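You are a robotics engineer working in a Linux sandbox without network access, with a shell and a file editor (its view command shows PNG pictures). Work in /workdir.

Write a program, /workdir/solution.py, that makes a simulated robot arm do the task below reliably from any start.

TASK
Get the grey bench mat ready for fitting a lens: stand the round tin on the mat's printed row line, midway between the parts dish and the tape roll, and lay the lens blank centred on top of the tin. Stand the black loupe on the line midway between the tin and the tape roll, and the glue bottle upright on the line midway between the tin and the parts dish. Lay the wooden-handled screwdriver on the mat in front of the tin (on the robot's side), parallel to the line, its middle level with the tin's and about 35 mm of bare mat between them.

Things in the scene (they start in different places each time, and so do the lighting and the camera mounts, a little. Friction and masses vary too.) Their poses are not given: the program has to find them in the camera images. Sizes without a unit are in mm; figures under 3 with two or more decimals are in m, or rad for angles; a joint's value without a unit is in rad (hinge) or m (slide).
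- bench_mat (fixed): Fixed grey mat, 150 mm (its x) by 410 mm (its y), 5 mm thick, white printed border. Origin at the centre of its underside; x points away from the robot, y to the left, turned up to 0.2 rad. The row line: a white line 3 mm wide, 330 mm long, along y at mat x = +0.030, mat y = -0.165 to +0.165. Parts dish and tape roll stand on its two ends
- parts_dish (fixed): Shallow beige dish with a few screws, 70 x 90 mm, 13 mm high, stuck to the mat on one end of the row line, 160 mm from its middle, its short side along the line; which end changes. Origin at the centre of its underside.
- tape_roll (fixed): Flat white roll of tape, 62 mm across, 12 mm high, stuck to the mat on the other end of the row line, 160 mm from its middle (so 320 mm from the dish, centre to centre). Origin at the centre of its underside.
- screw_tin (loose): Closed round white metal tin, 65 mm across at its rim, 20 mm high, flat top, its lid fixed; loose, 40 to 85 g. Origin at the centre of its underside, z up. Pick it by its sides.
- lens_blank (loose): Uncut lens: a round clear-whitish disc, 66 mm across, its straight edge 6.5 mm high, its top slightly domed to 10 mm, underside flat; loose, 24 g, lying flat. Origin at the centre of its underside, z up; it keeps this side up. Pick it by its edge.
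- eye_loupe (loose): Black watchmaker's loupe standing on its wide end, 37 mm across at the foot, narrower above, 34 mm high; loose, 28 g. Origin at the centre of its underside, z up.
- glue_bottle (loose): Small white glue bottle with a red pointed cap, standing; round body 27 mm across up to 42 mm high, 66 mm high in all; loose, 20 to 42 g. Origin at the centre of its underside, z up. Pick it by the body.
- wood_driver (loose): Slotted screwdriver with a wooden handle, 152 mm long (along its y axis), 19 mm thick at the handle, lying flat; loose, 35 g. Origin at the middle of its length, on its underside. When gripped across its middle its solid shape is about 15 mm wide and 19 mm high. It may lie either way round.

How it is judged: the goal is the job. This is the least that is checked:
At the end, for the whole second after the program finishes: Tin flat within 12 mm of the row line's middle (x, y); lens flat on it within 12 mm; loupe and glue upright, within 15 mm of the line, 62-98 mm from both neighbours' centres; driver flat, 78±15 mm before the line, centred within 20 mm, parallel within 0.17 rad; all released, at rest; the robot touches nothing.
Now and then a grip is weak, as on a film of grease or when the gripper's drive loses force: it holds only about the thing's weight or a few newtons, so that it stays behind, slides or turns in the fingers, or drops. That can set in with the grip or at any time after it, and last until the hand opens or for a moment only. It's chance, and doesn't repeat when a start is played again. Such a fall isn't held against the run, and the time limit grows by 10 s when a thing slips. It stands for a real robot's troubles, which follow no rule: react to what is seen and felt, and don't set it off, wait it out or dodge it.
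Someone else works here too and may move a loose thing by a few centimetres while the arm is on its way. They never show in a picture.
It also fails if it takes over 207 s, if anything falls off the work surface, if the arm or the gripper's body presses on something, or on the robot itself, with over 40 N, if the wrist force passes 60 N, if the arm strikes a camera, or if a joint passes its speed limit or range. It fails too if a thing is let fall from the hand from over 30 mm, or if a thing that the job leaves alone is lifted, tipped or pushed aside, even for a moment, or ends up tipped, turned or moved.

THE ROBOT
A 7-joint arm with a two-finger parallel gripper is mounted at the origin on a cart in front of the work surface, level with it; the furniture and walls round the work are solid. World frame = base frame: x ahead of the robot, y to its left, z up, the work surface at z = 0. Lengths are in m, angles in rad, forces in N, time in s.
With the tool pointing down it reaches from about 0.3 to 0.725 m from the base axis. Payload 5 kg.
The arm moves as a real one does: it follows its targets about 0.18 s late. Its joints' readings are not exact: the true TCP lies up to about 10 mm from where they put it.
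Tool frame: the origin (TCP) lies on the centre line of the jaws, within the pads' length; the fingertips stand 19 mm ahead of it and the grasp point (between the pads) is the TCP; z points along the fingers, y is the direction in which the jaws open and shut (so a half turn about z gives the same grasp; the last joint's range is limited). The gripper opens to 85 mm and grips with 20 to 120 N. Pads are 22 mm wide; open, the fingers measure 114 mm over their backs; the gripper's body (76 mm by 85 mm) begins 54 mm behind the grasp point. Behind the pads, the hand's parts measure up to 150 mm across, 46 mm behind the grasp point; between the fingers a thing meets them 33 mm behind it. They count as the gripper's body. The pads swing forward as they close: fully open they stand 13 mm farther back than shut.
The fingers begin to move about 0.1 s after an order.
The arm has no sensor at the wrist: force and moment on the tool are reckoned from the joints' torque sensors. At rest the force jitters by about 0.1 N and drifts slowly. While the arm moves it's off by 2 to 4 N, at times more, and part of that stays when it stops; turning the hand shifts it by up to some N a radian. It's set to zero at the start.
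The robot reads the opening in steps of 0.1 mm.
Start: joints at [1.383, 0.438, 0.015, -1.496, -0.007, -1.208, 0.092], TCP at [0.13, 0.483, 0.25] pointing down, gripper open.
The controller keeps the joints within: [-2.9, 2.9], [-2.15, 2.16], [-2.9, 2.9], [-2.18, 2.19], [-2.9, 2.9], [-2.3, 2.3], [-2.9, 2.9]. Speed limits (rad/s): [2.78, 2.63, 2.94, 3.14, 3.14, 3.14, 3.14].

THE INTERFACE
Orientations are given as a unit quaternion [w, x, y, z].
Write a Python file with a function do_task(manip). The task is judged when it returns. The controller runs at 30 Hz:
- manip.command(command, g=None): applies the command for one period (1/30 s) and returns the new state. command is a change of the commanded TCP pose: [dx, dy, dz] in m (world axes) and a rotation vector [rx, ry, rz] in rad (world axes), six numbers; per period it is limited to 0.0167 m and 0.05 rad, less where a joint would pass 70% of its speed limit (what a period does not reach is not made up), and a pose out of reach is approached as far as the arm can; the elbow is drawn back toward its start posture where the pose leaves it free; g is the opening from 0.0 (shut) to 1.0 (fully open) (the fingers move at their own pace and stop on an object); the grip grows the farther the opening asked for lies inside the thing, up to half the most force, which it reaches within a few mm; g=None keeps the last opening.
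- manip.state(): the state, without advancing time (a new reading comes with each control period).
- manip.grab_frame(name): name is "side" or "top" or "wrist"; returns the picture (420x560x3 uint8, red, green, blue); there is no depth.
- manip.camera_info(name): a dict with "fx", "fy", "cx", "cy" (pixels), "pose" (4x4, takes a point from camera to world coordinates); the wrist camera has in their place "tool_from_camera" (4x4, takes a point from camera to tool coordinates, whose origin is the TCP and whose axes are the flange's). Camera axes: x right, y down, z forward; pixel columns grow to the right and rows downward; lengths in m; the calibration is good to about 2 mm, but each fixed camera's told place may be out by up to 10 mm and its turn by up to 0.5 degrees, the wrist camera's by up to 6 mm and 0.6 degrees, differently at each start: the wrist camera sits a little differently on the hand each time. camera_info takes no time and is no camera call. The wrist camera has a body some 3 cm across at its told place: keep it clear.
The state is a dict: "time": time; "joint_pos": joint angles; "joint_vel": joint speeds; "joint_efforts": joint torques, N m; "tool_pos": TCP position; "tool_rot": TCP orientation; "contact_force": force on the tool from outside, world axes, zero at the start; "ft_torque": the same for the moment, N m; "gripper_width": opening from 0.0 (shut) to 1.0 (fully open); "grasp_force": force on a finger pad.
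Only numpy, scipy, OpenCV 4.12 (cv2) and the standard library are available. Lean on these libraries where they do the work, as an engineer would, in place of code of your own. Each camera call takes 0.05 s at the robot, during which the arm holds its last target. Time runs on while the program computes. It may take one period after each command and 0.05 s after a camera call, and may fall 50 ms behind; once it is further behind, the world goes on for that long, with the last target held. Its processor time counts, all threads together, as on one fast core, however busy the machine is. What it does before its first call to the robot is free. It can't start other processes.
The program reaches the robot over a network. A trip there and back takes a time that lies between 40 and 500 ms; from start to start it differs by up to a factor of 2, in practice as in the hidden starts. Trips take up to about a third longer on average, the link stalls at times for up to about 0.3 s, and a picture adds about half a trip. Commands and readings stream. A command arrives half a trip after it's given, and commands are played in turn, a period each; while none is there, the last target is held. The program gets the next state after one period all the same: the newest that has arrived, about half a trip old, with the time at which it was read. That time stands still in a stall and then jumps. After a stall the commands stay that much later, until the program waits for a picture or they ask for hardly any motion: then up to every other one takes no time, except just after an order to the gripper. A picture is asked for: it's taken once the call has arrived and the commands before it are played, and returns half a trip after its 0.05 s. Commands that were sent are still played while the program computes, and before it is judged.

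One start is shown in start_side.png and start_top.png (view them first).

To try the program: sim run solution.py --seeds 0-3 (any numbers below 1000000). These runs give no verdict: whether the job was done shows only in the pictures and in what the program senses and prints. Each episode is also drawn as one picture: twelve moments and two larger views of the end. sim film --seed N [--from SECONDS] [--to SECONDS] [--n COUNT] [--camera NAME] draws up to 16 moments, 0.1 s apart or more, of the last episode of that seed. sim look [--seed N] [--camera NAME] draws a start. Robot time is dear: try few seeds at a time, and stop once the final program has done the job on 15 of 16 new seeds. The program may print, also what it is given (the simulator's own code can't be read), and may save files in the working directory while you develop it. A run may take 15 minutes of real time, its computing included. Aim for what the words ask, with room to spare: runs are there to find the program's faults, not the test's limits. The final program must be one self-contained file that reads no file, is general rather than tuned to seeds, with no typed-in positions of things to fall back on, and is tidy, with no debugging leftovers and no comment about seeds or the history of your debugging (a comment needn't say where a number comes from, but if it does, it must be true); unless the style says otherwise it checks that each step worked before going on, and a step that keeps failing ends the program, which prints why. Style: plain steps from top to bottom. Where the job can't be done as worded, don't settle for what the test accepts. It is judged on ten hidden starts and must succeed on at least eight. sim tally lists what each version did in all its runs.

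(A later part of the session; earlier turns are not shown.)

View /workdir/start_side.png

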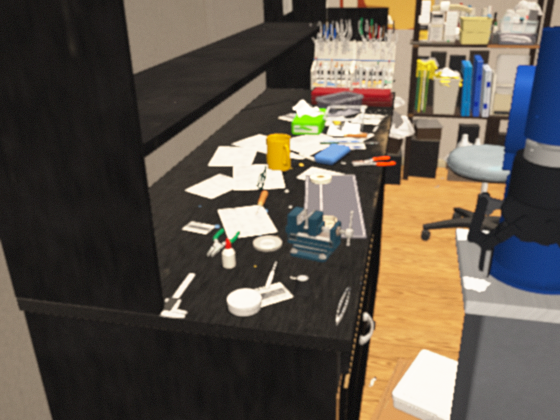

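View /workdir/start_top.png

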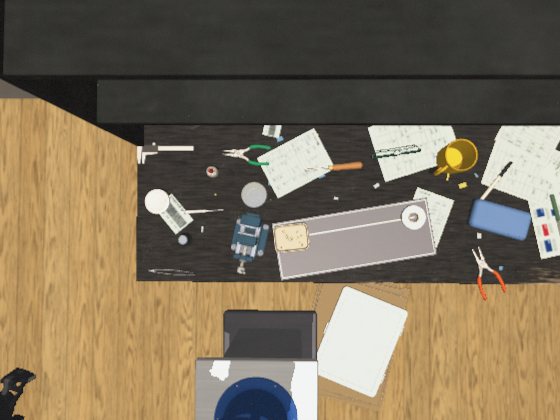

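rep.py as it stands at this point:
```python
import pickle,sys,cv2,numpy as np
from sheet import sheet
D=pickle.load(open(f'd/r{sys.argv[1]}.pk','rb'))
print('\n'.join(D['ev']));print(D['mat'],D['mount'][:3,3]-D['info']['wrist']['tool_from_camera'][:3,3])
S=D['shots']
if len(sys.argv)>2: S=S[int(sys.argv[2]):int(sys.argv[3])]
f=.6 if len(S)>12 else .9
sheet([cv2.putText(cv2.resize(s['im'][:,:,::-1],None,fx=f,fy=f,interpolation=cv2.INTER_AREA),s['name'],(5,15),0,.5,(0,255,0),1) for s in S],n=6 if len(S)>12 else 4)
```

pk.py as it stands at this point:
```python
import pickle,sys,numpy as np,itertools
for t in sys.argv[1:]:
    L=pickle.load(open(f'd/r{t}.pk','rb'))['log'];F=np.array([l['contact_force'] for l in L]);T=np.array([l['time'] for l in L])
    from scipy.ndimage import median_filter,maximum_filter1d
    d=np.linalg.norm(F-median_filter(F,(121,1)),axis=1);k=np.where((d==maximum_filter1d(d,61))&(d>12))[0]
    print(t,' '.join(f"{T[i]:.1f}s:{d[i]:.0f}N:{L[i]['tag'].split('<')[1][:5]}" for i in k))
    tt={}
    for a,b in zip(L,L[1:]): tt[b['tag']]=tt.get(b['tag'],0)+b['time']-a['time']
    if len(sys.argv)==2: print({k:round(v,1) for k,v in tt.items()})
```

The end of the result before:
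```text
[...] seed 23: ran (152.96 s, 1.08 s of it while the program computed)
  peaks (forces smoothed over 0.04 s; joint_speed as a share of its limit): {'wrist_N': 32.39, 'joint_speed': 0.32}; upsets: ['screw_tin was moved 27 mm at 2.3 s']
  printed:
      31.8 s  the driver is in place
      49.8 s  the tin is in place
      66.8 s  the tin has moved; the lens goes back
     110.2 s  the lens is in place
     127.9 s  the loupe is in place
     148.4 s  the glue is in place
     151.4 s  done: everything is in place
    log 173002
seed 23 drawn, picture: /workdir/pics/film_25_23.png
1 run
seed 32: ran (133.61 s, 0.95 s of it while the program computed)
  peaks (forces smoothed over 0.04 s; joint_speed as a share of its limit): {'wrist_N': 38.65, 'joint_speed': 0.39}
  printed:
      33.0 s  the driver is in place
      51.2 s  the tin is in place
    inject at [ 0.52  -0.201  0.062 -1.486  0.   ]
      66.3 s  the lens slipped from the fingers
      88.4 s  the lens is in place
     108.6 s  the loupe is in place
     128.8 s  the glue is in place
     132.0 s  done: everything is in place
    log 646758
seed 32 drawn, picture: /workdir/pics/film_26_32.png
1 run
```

```bash
cd /workdir; python3 rep.py 173002 12 32 | sed -n '/tin is in place/,/lens is in place/p'; python3 pk.py 173002 646758; python3 rep.py 646758 14 26 >/dev/null; mv m.png m2.png;python3 rep.py 173002 14 26 >/dev/null
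```

View /workdir/m.png

```bash
cd /workdir; cat solution.py
```

```text
  49.8 #13 say ['the tin is in place'] -> None
  52.1 #14 measure ['', 'lens', [0.5803, 0.0079, 0.0059], 0.09] -> [[0.5785, 0.0088, 0.0059], 0.0]
  52.1 #14 error ['lens'] -> inf
  52.1 #14 error ['tin'] -> 0.2126
  54.2 #15 measure ['', 'lens', [0.5785, 0.0088, 0.0059], 0.09] -> [[0.5816, 0.0121, 0.0059], 0.0]
  58.0 #15 creep_down [0.0037] -> 0.0118
  59.3 #15 run_up [0.0194] -> None
  60.5 #15 pinch [0.0653] -> True
  62.1 #16 sag ['', 'lens'] -> 0.002
  66.8 #17 sag ['', 'lens'] -> 0.002
  66.8 #17 measure ['', 'tin', [0.5414, -0.2772, 0.0109], 0.06] -> [[0.5255, -0.278, 0.0109], 0.0]
  66.8 #17 say ['the tin has moved; the lens goes back'] -> None
  70.0 #18 sag ['', 'lens'] -> 0.002
  74.0 #18 creep_down [0.0124] -> 0.0215
  76.4 #19 measure ['', 'lens', [0.5803, 0.0079, 0.0059], 0.09] -> [[0.5789, 0.0096, 0.0059], 0.0]
  76.4 #19 error ['lens'] -> inf
  76.4 #19 error ['tin'] -> 0.0869
  78.4 #20 measure ['', 'lens', [0.5789, 0.0096, 0.0059], 0.09] -> [[0.5785, 0.0084, 0.0059], 0.0]
  81.9 #20 creep_down [0.0037] -> 0.0116
  83.2 #20 run_up [0.0193] -> None
  84.3 #20 pinch [0.0653] -> True
  85.9 #21 sag ['', 'lens'] -> 0.002
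  90.5 #22 sag ['', 'lens'] -> 0.002
  90.5 #22 measure ['', 'tin', [0.5255, -0.278, 0.0109], 0.06] -> [[0.5247, -0.2773, 0.0109], 0.0]
  94.8 #22 creep_down [0.0374] -> 0.0466
  96.9 #23 measure ['', 'lens', [0.525, -0.2777, 0.0309], 0.09] -> [[0.5338, -0.2689, 0.0309], 0.0]
  96.9 #23 error ['lens'] -> 1.534
  96.9 #23 error ['tin'] -> 0.0869
  98.8 #24 measure ['', 'lens', [0.5338, -0.2689, 0.0309], 0.09] -> [[0.5333, -0.2698, 0.0309], 0.0]
  99.8 #24 creep_down [0.0444] -> None
 100.5 #24 pinch [0.0653] -> True
 102.1 #25 sag ['', 'lens'] -> 0.002
 104.0 #26 sag ['', 'lens'] -> 0.002
 104.0 #26 measure ['', 'tin', [0.5255, -0.278, 0.0109], 0.06] -> None
 108.1 #26 creep_down [0.0374] -> 0.046
 110.2 #27 measure ['', 'lens', [0.525, -0.2777, 0.0309], 0.09] -> [[0.5264, -0.2755, 0.0309], 0.0]
 110.2 #27 error ['lens'] -> 0.3291
 110.2 #27 say ['the lens is in place'] -> None
173002 14.3s:23N:measu 20.9s:26N:lift 29.6s:33N:open 39.3s:15N:lift 47.5s:24N:g 58.3s:13N:run_u 60.9s:17N:lift 74.3s:15N:open 81.9s:13N:g 84.7s:29N:lift 95.1s:27N:open 101.1s:29N:lift 108.1s:15N:g 125.7s:18N:open 146.6s:26N:open
646758 14.3s:36N:follo 22.1s:25N:wait 40.3s:19N:follo 48.8s:28N:creep 58.7s:20N:follo 61.6s:19N:follo 75.8s:27N:follo 78.2s:39N:follo 106.0s:27N:wait 116.2s:21N:follo 126.6s:25N:wait
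```

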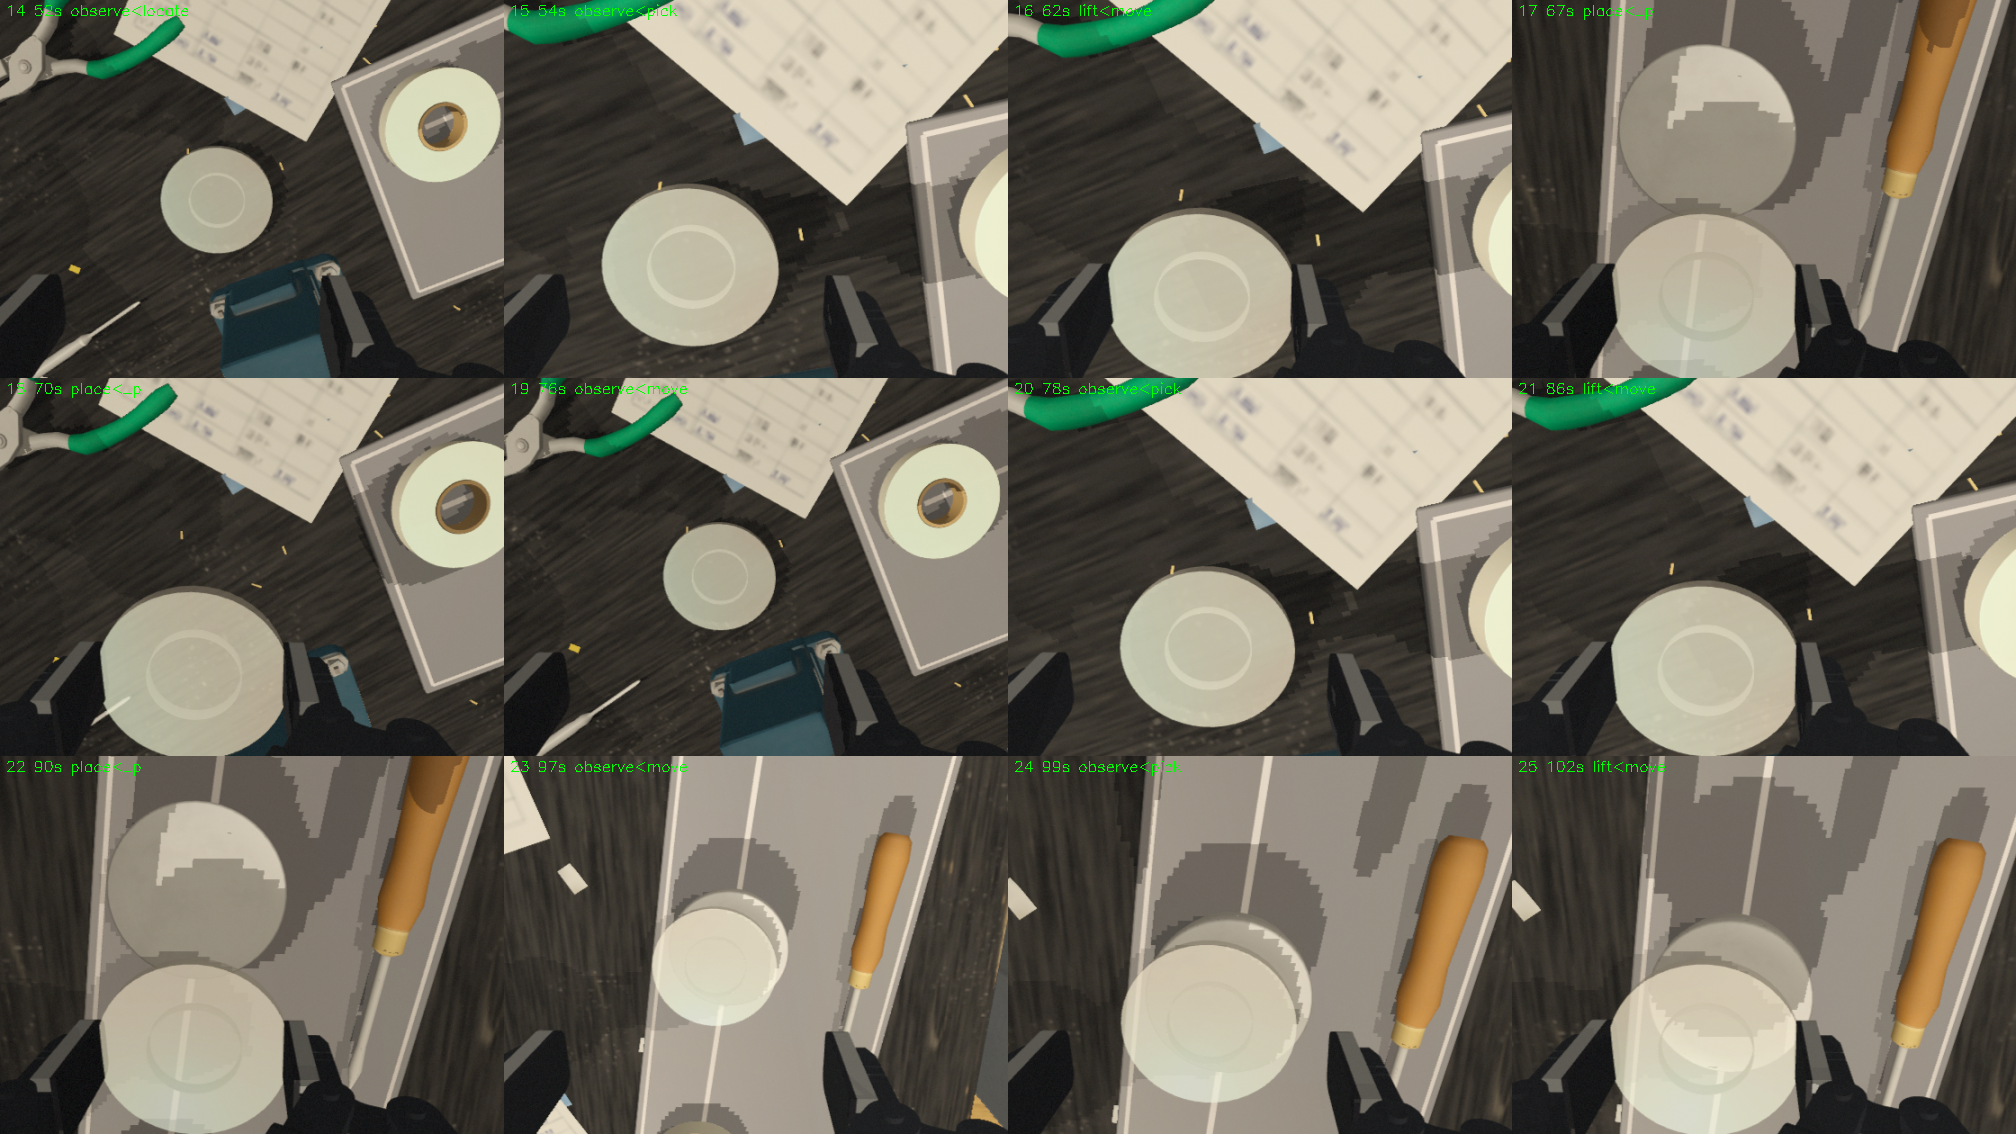

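```text
"""Lay out the bench mat for fitting a lens.

The top camera finds everything roughly. The wrist camera, calibrated on the fingertips, measures
the mat and each thing from close by, in the arm's own (slightly wrong) coordinates. Things are
carried low and set down by touch, and every step is checked. Units: m, rad, N, s.
"""
from copy import copy
from dataclasses import dataclass

import cv2
import numpy as np
from scipy import ndimage
from scipy.optimize import least_squares
from scipy.spatial import KDTree
from scipy.spatial.transform import Rotation

cv2.setNumThreads(1)

# Furniture: the free part of the bench top ends in front of the shelf.
BENCH_LOW, BENCH_HIGH = np.array([0.38, -0.54]), np.array([0.76, 0.36])
SHELF_X = 0.70
VISE_HEIGHT = 0.08

# The mat, in its own frame.
MAT_HALF = np.array([0.075, 0.205])
MAT_THICK = 0.005
LINE_X = 0.030
LINE_END = 0.160
DRIVER_GAP = 0.0325 + 0.035 + 0.0095      # tin's radius, bare mat, half the handle
HANDLE_GRIP = 0.028                       # the driver is gripped this far from its middle, near its balance

# The hand and its motion.
PERIOD = 1 / 30
FULL_OPENING = 0.085
ACROSS = -np.pi / 2                       # yaw with the jaws along x and the camera on the right
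HOVER = 0.12                              # TCP height at which the empty hand clears everything
GATE = np.array([0.45, 0.15, 0.18, 0.0, 0.0])  # a pose on the way between the start and the bench
CARRY = 0.020                             # gap under a carried thing


@dataclass(eq=False)
class Thing:
    name: str
    width: float                # between the pads when they touch it
    height: float
    tip_height: float           # of the fingertips above its underside when gripped
    rings: tuple = ()           # (radius, height) circles that span its clearest part
    pos: np.ndarray = None      # where it was last seen: x, y and the z of its underside
    heading: float = 0.0        # the driver's direction from butt to blade
    goal: np.ndarray = None


def make_things():
    return (Thing("tin", 0.062, 0.020, 0.005, ((0.0327, 0.0175), (0.0315, 0.001))),
            Thing("lens", 0.0653, 0.010, 0.001, ((0.033, 0.0065), (0.033, 0.0))),
            Thing("loupe", 0.0352, 0.034, 0.005, ((0.0114, 0.030),)),
            Thing("glue", 0.0268, 0.066, 0.020, ((0.0061, 0.052), (0.0061, 0.040), (0.0018, 0.065))),
            Thing("driver", 0.0152, 0.019, 0.005))


class StepFailed(Exception):
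    """A step that cannot be completed; it ends the program."""


def unit(angle):
    return np.stack([np.cos(angle), np.sin(angle)], -1)


def at(xy, z):
    xy = np.asarray(xy, float)[..., :2]
    return np.concatenate([xy, np.broadcast_to(z, xy.shape[:-1])[..., None]], -1)


def apart(a, b):
    return np.linalg.norm(np.asarray(a)[..., :2] - np.asarray(b)[..., :2], axis=-1)


def half_turn(angle):
    """The same direction without its sense, within +-pi/2."""
    return (angle + np.pi / 2) % np.pi - np.pi / 2


def on_mat(mat, x, y):
    """World point on top of the mat, whose pose is (x, y, z of its top, yaw)."""
    x, y = np.broadcast_arrays(x, y)
    return at(mat[:2] + x[..., None] * unit(mat[3]) + y[..., None] * unit(mat[3] + np.pi / 2), mat[2])


def tip_ahead(opening):
    """How far the fingertips stand ahead of the TCP; they swing on an arc."""
    return 0.019 - 0.0572 + np.sqrt(0.0575 ** 2 - (opening / 2 - 0.0055) ** 2)


def grip_height(thing):
    """Height of the TCP above the underside of the thing it holds."""
    return thing.tip_height + tip_ahead(thing.width)


def clear_opening(thing):
    return min(thing.width + 0.028, FULL_OPENING)


def footprint(thing):
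    """The thing's centre line seen from above, from its middle."""
    along = np.linspace(-0.07, 0.07, 15) if thing.name == "driver" else np.zeros(1)
    return along[:, None] * unit(thing.heading)


# ---------------------------------------------------------------- seeing

class View:
    """A picture with the pose of the camera that took it."""

    def __init__(self, image, info, pose):
        self.image, self.pose = image, np.array(pose)
        self.focal = np.array([info["fx"], info["fy"]])
        self.centre = np.array([info["cx"], info["cy"]])
        grey = cv2.cvtColor(image, cv2.COLOR_RGB2GRAY).astype(np.float32)
        self.shade = np.log(cv2.GaussianBlur(grey, (0, 0), 0.7) + 15)

    def project(self, points):
        local = (points - self.pose[:3, 3]) @ self.pose[:3, :3]
        return local[..., :2] / local[..., 2:] * self.focal + self.centre

    def flatten(self, layer, z, step, near=None, reach=None):
        """Resample a layer on the level plane z, over the bench or its part round a point."""
        low, high = BENCH_LOW, BENCH_HIGH
        if near is not None:
            low, high = np.maximum(low, near[:2] - reach), np.minimum(high, near[:2] + reach)
        grid = np.stack(np.meshgrid(*map(np.arange, low, high, (step, step)), indexing="ij"), -1)
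        pixels = self.project(at(grid, z)).astype(np.float32)
        border = cv2.BORDER_CONSTANT if layer is self.image else cv2.BORDER_REPLICATE
        return cv2.remap(layer, pixels, None, cv2.INTER_LINEAR, borderMode=border), grid

    def balance_white(self):
        """Take out the light's tint, going by the brightest things on the bench."""
        colours = self.flatten(self.image, 0.0, 0.005)[0].reshape(-1, 3)
        white = np.median(colours[colours.min(1) >= np.percentile(colours.min(1), 85)], axis=0)
        self.image = np.clip(self.image * (white.mean() / white), 0, 255).astype(np.uint8)

    def redness(self):
        """The same view with red as bright, in light and shadow alike."""
        red, green, _ = cv2.split(cv2.GaussianBlur(self.image.astype(np.float32), (0, 0), 0.7))
        view = copy(self)
        view.shade = (red - green) / (red + 20)
        return view

    def colour(self, xy, z, radius):
        flat, grid = self.flatten(self.image, z, 0.002, xy, radius)
        return np.median(flat[apart(grid, xy) < radius], axis=0)

    def hsv(self, points):
        colours = cv2.remap(self.image, self.project(points)[None].astype(np.float32), None, cv2.INTER_LINEAR)
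        return cv2.cvtColor(colours.astype(np.float32), cv2.COLOR_RGB2HSV)[0]

    def blobs(self, hues, saturation, z, step, near=None, reach=None):
        """The points on the plane z of each patch of one colour, the largest first."""
        flat, grid = self.flatten(self.image, z, step, near, reach)
        hue, sat, value = cv2.split(cv2.cvtColor(flat.astype(np.float32), cv2.COLOR_RGB2HSV))
        mask = ((hue - hues[0]) % 360 < hues[1] - hues[0]) & (sat > saturation) & (value > 35)
        labels, count = ndimage.label(ndimage.binary_opening(mask))
        sizes = np.bincount(labels.ravel(), minlength=count + 1)[1:]
        return [grid[labels == i + 1] for i in np.argsort(-sizes)[:12]]


def slopes(shade, soft=0.06):
    """Brightness gradients, scaled so that all clear edges count alike."""
    gradient = np.dstack(np.gradient(cv2.GaussianBlur(shade, (0, 0), 1.0)))
    return gradient / (np.linalg.norm(gradient, axis=2, keepdims=True) + soft)


def match_shape(flat_slopes, shape):
    """How well the outline of a bright shape fits at each place, from -1 to 1."""
    template = np.dstack(np.gradient(cv2.GaussianBlur(shape.astype(np.float32), (0, 0), 0.8)))
    template /= np.linalg.norm(template, axis=2).sum()
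    return sum(cv2.filter2D(flat_slopes[..., i], -1, template[..., i], borderType=cv2.BORDER_CONSTANT)
               for i in range(2))


def find_discs(view, radius, z, step, near=None, reach=None):
    """(score, xy) of bright discs on the plane z, the best first."""
    flat, grid = view.flatten(view.shade, z, step, near, reach)
    cells = np.arange(-int(radius / step) - 4, int(radius / step) + 5)
    disc = np.clip(radius / step - np.hypot(*np.meshgrid(cells, cells)) + 0.5, 0, 1)
    score = match_shape(slopes(flat), disc)
    peaks = (score == ndimage.maximum_filter(score, int(radius / step))) & (score > 0.1)
    return sorted(zip(score[peaks], grid[peaks]), key=lambda peak: -peak[0])


def find_edges(view, pixels, normals, reach):
    """Along each normal, the offset to the steepest fall in brightness, and whether there is one."""
    offsets = np.arange(-reach, reach + 0.1, 0.25)
    rays = (pixels[:, None] + offsets[:, None] * normals[:, None]).astype(np.float32)
    fall = -np.gradient(cv2.remap(view.shade, rays, None, cv2.INTER_CUBIC), offsets, axis=1)
    fall = ndimage.gaussian_filter1d(fall, 2, axis=1)
    inside = np.all((rays > 2) & (rays < np.array(view.shade.shape[::-1]) - 3), axis=(1, 2))
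    return offsets[fall.argmax(1)], inside & (fall.max(1) > 0.015), inside


def fit_outline(views, outline, guess, spread, reaches=(10, 5, 3)):
    """Fit outline(view, params) -> (pixels, outward normals) to the edges in the views.

    Returns the parameters and the share of the outline in view that lies on an edge.
    """
    params = guess = np.array(guess, float)
    for reach in reaches:
        seen = []
        for view in views:
            pixels, normals = outline(view, params)
            offsets, found, inside = find_edges(view, pixels, normals, reach)
            seen.append((view, pixels + offsets[:, None] * normals, normals, found, inside))

        def misfit(p):
            return np.concatenate([((outline(view, p)[0] - edges) * normals).sum(1)[found]
                                   for view, edges, normals, found, _ in seen])

        params = least_squares(lambda p: np.r_[misfit(p), (p - guess) / spread], params, loss="cauchy",
                               f_scale=reach / 5, x_scale=spread, max_nfev=12).x
    in_view = sum(inside.sum() for *_, inside in seen)
    return params, (np.abs(misfit(params)) < 1.2).sum() / max(in_view, 20)


def straight_edges(view, points, outward):
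    """Pixels and normals of points on edges; outward is a small step to the dark side."""
    pixels = view.project(points)
    along = view.project(points + np.cross(outward, [0, 0, 1])) - pixels
    normals = along[:, ::-1] * [1, -1] / np.linalg.norm(along, axis=1, keepdims=True)
    side = np.sign(((view.project(points + outward) - pixels) * normals).sum(1, keepdims=True))
    return pixels, normals * side


def mat_outline(view, mat):
    """The mat's four sides and both edges of the row line."""
    across, along, line = np.linspace(-0.07, 0.07, 30), np.linspace(-0.2, 0.2, 60), np.linspace(-0.11, 0.11, 30)
    points, outward = [], []
    for side in (-1, 1):
        for x, y, step in ((side * MAT_HALF[0], along, (side, 0)), (across, side * MAT_HALF[1], (0, side)),
                           (LINE_X + side * 0.0015, line, (side, 0))):
            points.append(on_mat(mat, x, y))
            outward.append(on_mat(mat, x + 1e-3 * step[0], y + 1e-3 * step[1]) - points[-1])
    return straight_edges(view, np.vstack(points), np.vstack(outward))


def round_outline(rings):
    """The outline of a round thing as a function of the centre of its underside."""
    circle = unit(np.linspace(0, 2 * np.pi, 120, endpoint=False))
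    shape = np.vstack([at(radius * circle, z) for radius, z in rings])
    normals = circle[::2]

    def outline(view, pos):
        pixels = view.project(pos + shape)
        return pixels[(normals @ pixels.T).argmax(1)], normals

    return outline


def calibrate_on_fingers(image, info):
    """Correct the wrist camera's place on the hand from a picture of the open fingers over the mat."""
    mount = np.array(info["tool_from_camera"])
    view = View(image, info, mount)
    view.shade = -view.shade
    z = tip_ahead(FULL_OPENING)
    points, outward = [], []
    for side in (-1, 1):
        points += [(x, side * FULL_OPENING / 2, z) for x in np.linspace(-0.006, 0.007, 10)]
        outward += [(0, -side * 0.0006, 0)] * 10
        points += [(0.011, side * y, z) for y in np.linspace(0.0430, 0.0440, 6)]
        outward += [(0.0007, 0, 0)] * 6
    points, outward = np.array(points), np.array(outward)

    # Shadows have edges too, so every possible shift is tried before the fine fit.
    shifts = np.mgrid[-14:15, -12:13, -12:13].reshape(3, -1).T * 0.0008
    pad, mat = (cv2.remap(view.shade, view.project(points + step - shifts[:, None]).astype(np.float32), None,
                          cv2.INTER_LINEAR) for step in (-outward, outward))
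    rough = shifts[np.argmax((np.minimum(pad - mat, 0.5) + 0.5 * pad).mean(1))]
    shift, quality = fit_outline([view], lambda view, shift: straight_edges(view, points - shift, outward),
                                 rough, np.full(3, 0.01), (4, 3))
    mount[:3, 3] += shift
    return mount, quality


def find_mat(view):
    """The mat's pose in a view of the whole bench."""
    step = 0.0025
    flat, grid = view.flatten(view.shade, MAT_THICK, step)
    flat_slopes = slopes(flat)
    cells = np.stack(np.meshgrid(np.arange(-52, 53), np.arange(-94, 95), indexing="ij"), -1) * step
    best = (-1.0, None)
    for yaw in np.arange(-0.24, 0.25, 0.02):
        inset = np.minimum(MAT_HALF[0] - np.abs(cells @ unit(yaw)), MAT_HALF[1] - np.abs(cells @ unit(yaw + np.pi / 2)))
        score = match_shape(flat_slopes, np.clip(inset / step + 0.5, 0, 1))
        if score.max() > best[0]:
            best = (score.max(), np.r_[grid.reshape(-1, 2)[score.argmax()], MAT_THICK, yaw])
    mat, quality = fit_outline([view], mat_outline, best[1], np.array([0.01, 0.01, 1e-4, 0.05]), (3, 2))
    if quality < 0.5:
        raise StepFailed("the mat is not to be seen")
    return mat


def find_driver(view, base, step, near=None, reach=None):
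    """The middle of the driver's length and its heading, from the wooden handle and its brass ferrule."""
    z = base + 0.0095
    for points in view.blobs((12, 36), 0.40, z, step, near, reach):
        if len(points) * step ** 2 < 6e-4:
            break
        centre = points.mean(0)
        axes = np.linalg.svd(points - centre, full_matrices=False)[2]
        along, across = axes @ (points - centre).T
        if not (0.060 < np.ptp(along) < 0.105 and 0.011 < np.ptp(across) < 0.028):
            continue

        def brass(end):
            places = centre + np.outer(end + np.sign(end) * np.arange(-0.007, 0.009, 0.001), axes[0])
            return np.sum((view.hsv(at(places, z))[:, :2] > handle_colour * [1, 0.5] + [6, 0]).all(1))

        handle_colour = np.median(view.hsv(at(points[::5], z)), axis=0)[:2]
        sense = 1 if brass(along.max()) >= brass(along.min()) else -1
        direction = sense * axes[0]
        butt = centre + direction * np.percentile(sense * along, 0.5)
        return at(butt + 0.076 * direction, base), np.arctan2(direction[1], direction[0])
    return None


def dark_rim(view, centre):
    """How much a spot looks like the loupe's glass: even, and darker all the way round it."""
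    centres = centre[:2] + np.mgrid[-3:4, -3:4].reshape(2, -1).T * 0.001
    rays = unit(np.arange(16) * np.pi / 8)[:, None] * np.array([2, 5, 8, 11.5, 13, 14.5, 16])[:, None] * 0.001
    pixels = view.project(at(centres[:, None, None] + rays, centre[2])).astype(np.float32)
< truncated lines 329-634 >
...o be seen")
        self.vise = np.vstack([p for p in patches if apart(p.mean(0), patches[0].mean(0)) < 0.1])
        for thing in (self.driver, self.glue, self.tin, self.lens, self.loupe):
            self.spot(view, thing)

    def measure_mat(self):
        """Calibrate the wrist camera, then measure the mat with it and lay out the goals."""
        arm, rough = self.arm, self.mat
        spread, reaches = np.array([0.02, 0.02, 0.01, 0.05]), (40, 20, 8, 3)
        yaw = rough[3] + ACROSS

        def look_at(x, y, z):
            arm.follow([np.r_[on_mat(rough, x, y)[:2], z, yaw, 0]])
            return arm.look(), arm.tool()

        arm.follow([GATE, np.r_[on_mat(rough, 0, 0.14)[:2], HOVER + 0.01, yaw, 0]], 0.4)
        shots = [look_at(0, 0.14, HOVER + 0.01), look_at(0, -0.13, HOVER + 0.01), look_at(0, 0, 0.045)]
        arm.mount, quality = calibrate_on_fingers(shots[2][0].image, arm.wrist)
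        if quality < 0.6:
            raise StepFailed("the fingertips are not to be made out")
        views = [View(view.image, arm.wrist, tool @ arm.mount) for view, tool in shots]
        ends, qualities = zip(*[fit_outline([view], mat_outline, rough, spread, reaches) for view in views[:2]])
        if min(qualities) < 0.4 or apart(*ends) > 0.015:
            raise StepFailed("the wrist camera's pictures of the mat do not agree")
        self.mat = mat = np.mean(ends, axis=0)
        left, right = (round_edge(view, on_mat(pose, LINE_X, end * LINE_END) + [0, 0, 0.012], 0.031)
                       for view, pose, end in zip(views, ends, (1, -1)))
        if abs(left - right) < 0.1:
            raise StepFailed("the tape roll is not to be told from the dish")
        self.tape_end = 1 if left > right else -1

        touch = mat[2] + tip_ahead(FULL_OPENING)
        arm.follow([arm.height(touch + 0.007)], 0.06)
        contact = arm.creep_down(touch - 0.010)
        if contact is None:
            raise StepFailed("the fingers do not find the mat")
        mat[2] = contact - tip_ahead(FULL_OPENING)
        arm.follow([arm.height(mat[2] + HOVER)], 0.2)

        self.top_error = mat[:2] - rough[:2]
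        for thing in self.things:
            thing.pos = at(thing.pos[:2] + self.top_error, mat[2] - MAT_THICK)
        self.lens_home = self.lens.pos.copy()
        self.tin.goal = on_mat(mat, LINE_X, 0.0)
        self.lens.goal = self.tin.goal + [0, 0, self.tin.height]
        self.loupe.goal = on_mat(mat, LINE_X, self.tape_end * LINE_END / 2)
        self.glue.goal = on_mat(mat, LINE_X, -self.tape_end * LINE_END / 2)
        self.driver.goal = on_mat(mat, LINE_X - DRIVER_GAP, 0.0)

    def measure(self, view, thing, near, reach):
        """A thing's position and heading in a wrist picture, within reach of a place, or None."""
        base = self.ground(near)
        if thing is self.driver:
            found = find_driver(view, base, 0.001, near, reach + 0.08)
            return found and find_driver(view, self.ground(found[0]), 0.001, found[0], 0.09)
        options = []
        for xy in candidates(view, thing, base, 0.001, near, reach + thing.width / 2 + 0.005)[:4]:
            if apart(xy, near) < reach and not self.taken(xy, thing):
                options.append(at(xy, self.ground(xy)))
        if thing is self.lens and apart(near, self.tin.pos) < 0.04:
            top = self.ground(self.tin.pos) + self.tin.height
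            options += [at(xy, top) for xy in candidates(view, thing, top, 0.001, self.tin.pos, 0.07)[:1]]
        # Of the bottle only the cap stands out against the mat, and it is too small to show its distance.
        edges, spread = (view.redness(), [0.005, 0.005, 1e-5]) if thing is self.glue else (view, [0.005, 0.005, 0.002])
        camera, ring_z = view.pose[:3, 3], thing.rings[0][1]
        best = (-np.inf, None)
        for guess in options:
            pos, quality = fit_outline([edges], round_outline(thing.rings), guess, spread)
            # The height that its size suggests tells the tin from the lens, and a stack from a bare tin.
            misfit = abs(pos[2] + 0.002 - guess[2]) / (0.018 if thing is self.loupe else 0.007)
            score = quality - 0.15 * misfit - 2 * apart(pos, near)
            if quality > 0.5 and misfit < 1 and score > best[0]:
                ray = pos + [0, 0, ring_z] - camera
                best = (score, (at(camera + ray * (guess[2] + ring_z - camera[2]) / ray[2], guess[2]), 0.0))
        return best[1]

    def observe(self, thing, steady=True):
        """Update the place of a thing, and of others in plain view. Returns whether it was seen."""
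        view = self.arm.look(steady)
        found = self.measure(view, thing, thing.pos, 0.09)
        if found:
            thing.pos, thing.heading = found
        for other in (self.tin, self.lens, self.loupe, self.glue):
            in_view = np.all(np.abs(view.project(other.pos) - view.centre) < 0.8 * view.centre)
            if other is not thing and in_view and apart(other.pos, other.goal) > 0.03:
                other.pos = (self.measure(view, other, other.pos, 0.045) or [other.pos])[0]
        return found is not None

    def hover(self, pose):
        """Take the empty hand up and over to a pose."""
        arm, z = self.arm, self.mat[2] + HOVER
        arm.follow([arm.height(max(z, arm.pose[2])), np.r_[pose[:2], z, pose[3:]]])

    def locate(self, thing):
        """Look for a thing from above where it was last seen; failing that, from the top camera."""
        self.arm.asked = clear_opening(thing)
        for retry in (False, True):
            if retry:
                self.say(f"searching the bench for the {thing.name}")
                self.arm.follow([self.arm.height(0.14), GATE, np.r_[self.arm.home[:3], 0, 0]], 0.4)
                self.arm.settle()
                self.spot(self.arm.look_from_top(), thing)
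                self.arm.follow([GATE], 0.4)
            self.hover(self.grasp_pose(thing))
            if self.observe(thing, steady=False) or self.observe(thing):
                return
        raise StepFailed(f"the {thing.name} is not to be found standing the right way up")

    # -- handling things

    def grasp_pose(self, thing):
        z = thing.pos[2] + grip_height(thing)
        if thing is not self.driver:
            tcp = at(thing.pos, z)
            return np.r_[tcp, self.relief(thing).best_yaw(tcp, clear_opening(thing), ACROSS), 0]
        xy = thing.pos[:2] - HANDLE_GRIP * unit(thing.heading)
        lean = np.clip((xy[0] + 0.06 - SHELF_X) / 0.25, 0, 0.25)
        return np.r_[xy, z, half_turn(thing.heading + 1.0) - 1.0, lean]

    def pick(self, thing):
        """Come down on a thing, look again from just above it, and grip it. Returns whether it is held."""
        arm = self.arm
        arm.asked = clear_opening(thing)
        for _ in range(4):
            pose = self.grasp_pose(thing)
            if apart(pose, arm.pose) > 0.015 or abs(pose[3] - arm.pose[3]) > 0.2:
                self.hover(pose)
            above = thing.pos[2] + thing.height + tip_ahead(arm.asked) + 0.015
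            arm.follow([np.r_[pose[:2], above, pose[3:]]], 0.15)
            expected = thing.pos
            if not self.observe(thing):
                return False
            if apart(thing.pos, expected) < 0.008:
                break
            self.say(f"the {thing.name} has moved")
        else:
            return False

        # The lens is so thin that the fingertips first feel for the bench beside it.
        pose[:3] = self.grasp_pose(thing)[:3]
        fingers = tip_ahead(arm.asked) + (arm.asked / 2 + 0.007) * np.sin(pose[4])
        feel = thing is self.lens and not self.stacked()
        start = thing.pos[2] + fingers + 0.004 if feel else pose[2]
        arm.follow([np.r_[pose[:2], above, pose[3:]], np.r_[pose[:2], start, pose[3:]]], 0.06)
        contact = arm.creep_down(start - 0.012 if feel else start)
        if contact is not None:
            if abs(contact - fingers - thing.pos[2]) > 0.008:
                self.say(f"the fingers met something beside the {thing.name}")
                return False
            thing.pos[2] = contact - fingers
            arm.run_up(thing.pos[2] + grip_height(thing))
            arm.settle()
        elif feel:
            return False
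        if arm.pinch(thing.width):
            return True
        self.say(f"no grip on the {thing.name}")
        return False

    def carry(self, thing, end):
        """Carry the held thing low to a pose. Returns whether it is still held."""
        arm = self.arm
        rim = thing.width / 2 * unit(np.arange(12) * np.pi / 6)
        spine = footprint(thing) + (HANDLE_GRIP * unit(thing.heading) if thing is self.driver else 0)
        load = at(np.vstack([rim, spine]), -grip_height(thing))
        route = self.relief(thing).route(arm.pose, end, thing.width, load)
        return arm.follow([route[0]], 0.08, arm.empty) and arm.follow(route, 0.18, arm.empty)

    def sag(self, view, thing):
        """How far the held thing has slid down, from how it shows between the fingers; nan if unclear."""
        if thing in (self.driver, self.lens):
            return 0.002
        held = self.arm.tool()[:3, 3] - [0, 0, grip_height(thing)]
        to_camera = unit(self.arm.pose[3])
        if thing is self.tin:
            pos, quality = fit_outline([view], round_outline(thing.rings), held, [1e-4, 1e-4, 0.02], (25, 10, 3))
            return max(held[2] - pos[2] + 3 * (pos - held)[:2] @ to_camera, 0) if quality > 0.3 else np.nan
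        places = candidates(view, thing, held[2], 0.001, held, thing.width / 2 + 0.03)
        if not places or apart(places[0], held) > 0.025:
            return np.nan
        return max(1.6 * (places[0] - held[:2]) @ to_camera, 0)

    def lift(self, thing):
        """Lift the pinched thing a little and grip it tight. If it does not hold, let it down again."""
        arm = self.arm
        level = thing.pos[2] + grip_height(thing)
        arm.follow([arm.height(level + CARRY)], 0.08)
        arm.wait(2, lambda: arm.state["tool_pos"][2] > level + 0.003)
        arm.asked -= 0.007
        arm.wait(0.2)
        sag = self.sag(arm.look(steady=False), thing)
        if arm.state["grasp_force"] > 20 and not sag > 0.012:
            return True
        if not arm.empty():
            arm.follow([arm.height(level + min(CARRY, sag + 0.003))], 0.05)
            arm.settle()
        return False

    def place(self, thing, goal):
        """Carry the held thing to the goal and set it down by touch. Returns whether it got there."""
        arm = self.arm
        tcp = goal + [0, 0, grip_height(thing)]
        if thing is self.driver:
            turn = half_turn(self.mat[3] + np.pi / 2 - thing.heading)
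            if abs(arm.pose[3] + turn) > 2.1:
                turn -= np.pi * np.sign(arm.pose[3] + turn)
            yaw = arm.pose[3] + turn
            tcp[:2] -= HANDLE_GRIP * unit(thing.heading + turn)
        else:
            turn, yaw = 0.0, self.relief(thing).best_yaw(tcp, clear_opening(thing), ACROSS)
        over = np.r_[tcp + [0, 0, CARRY], yaw, 0]

        on_tin = goal is self.lens.goal
        if not self.carry(thing, over - np.r_[0.05 * on_tin * unit(yaw), 0, 0, 0]):
            return False
        thing.heading += turn
        view = arm.look(steady=on_tin)
        sag = np.fmin(self.sag(view, thing), min(thing.height, 0.042) - thing.tip_height)
        if on_tin:
            seen = (self.measure(view, self.tin, self.tin.pos, 0.06) or [self.tin.pos])[0]
            if apart(seen, self.tin.pos) > 0.008:
                self.say("the tin has moved; the lens goes back")
                self.tin.pos = seen
                return self.place(thing, self.lens_home)
            tcp[:2] = seen[:2]
            arm.follow([np.r_[tcp[:2], arm.pose[2], yaw, 0]], 0.1, arm.empty)
        start = min(tcp[2] + sag + 0.0045, arm.pose[2])
        if arm.empty() or not arm.follow([arm.height(start)], 0.06, arm.empty):
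            return False
        arm.creep_down(tcp[2] - 0.007, holding=True)
        thing.pos = goal.copy()
        return True

    def error(self, thing):
        """How far a thing is from its goal, as a share of what is allowed."""
        if thing is self.lens:
            return apart(thing.pos, self.tin.pos) / 0.008 if self.stacked() else np.inf
        if thing is self.driver:
            skew = half_turn(thing.heading - self.mat[3] - np.pi / 2)
            return max(apart(thing.pos, thing.goal) / 0.009, abs(skew) / 0.09)
        return apart(thing.pos, thing.goal) / 0.007

    def move(self, thing, goal):
        """One try at picking a located thing up and setting it down at the goal."""
        arm = self.arm
        if self.pick(thing) and not (self.lift(thing) and self.place(thing, goal)):
            self.say(f"the {thing.name} slipped from the fingers")
            thing.pos = at(arm.state["tool_pos"], self.ground(arm.state["tool_pos"]))
        arm.open(clear_opening(thing))
        arm.follow([arm.height(self.mat[2] + HOVER)], 0.2)
        if not self.observe(thing, steady=False):
            self.locate(thing)

    def put(self, thing):
        """Bring a thing to its goal, trying again until a picture shows it there."""
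        if thing is self.tin and self.stacked():
            self.locate(self.lens)
            self.move(self.lens, self.lens_home)
        self.locate(thing)
        for _ in range(6):
            if self.error(thing) < 1:
                self.say(f"the {thing.name} is in place")
                return
            if thing is self.lens and self.error(self.tin) >= 1:
                self.put(self.tin)
                self.locate(thing)
            self.move(thing, thing.goal)
        raise StepFailed(f"the {thing.name} will not stay in its place")

    def inspect(self):
        """Look over the whole mat and return the things that are no longer where they were put."""
        self.arm.asked = FULL_OPENING
        self.arm.follow([np.r_[on_mat(self.mat, -0.015, 0.015)[:2], 0.17, self.mat[3], 0]])
        view = self.arm.look()
        moved = []
        for thing in (self.driver, self.loupe, self.glue, self.lens):
            found = self.measure(view, thing, thing.pos, 0.05)
            if not found or apart(found[0], thing.goal) > 0.011:
                moved.append(thing)
        return moved


def do_task(manip):
    job = Job(manip)
    try:
        job.survey()
        job.measure_mat()
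        # Things nearest the mat go first, which clears the way for the rest; the lens follows the tin.
        for thing in sorted(job.things, key=lambda t: max(t.pos[1], job.tin.pos[1]) if t is job.lens else t.pos[1]):
            job.put(thing)
        for thing in job.inspect():
            job.say(f"looking at the {thing.name} again")
            job.put(thing)
        job.say("done: everything is in place")
    except StepFailed as reason:
        job.say(f"stopped: {reason}")
```

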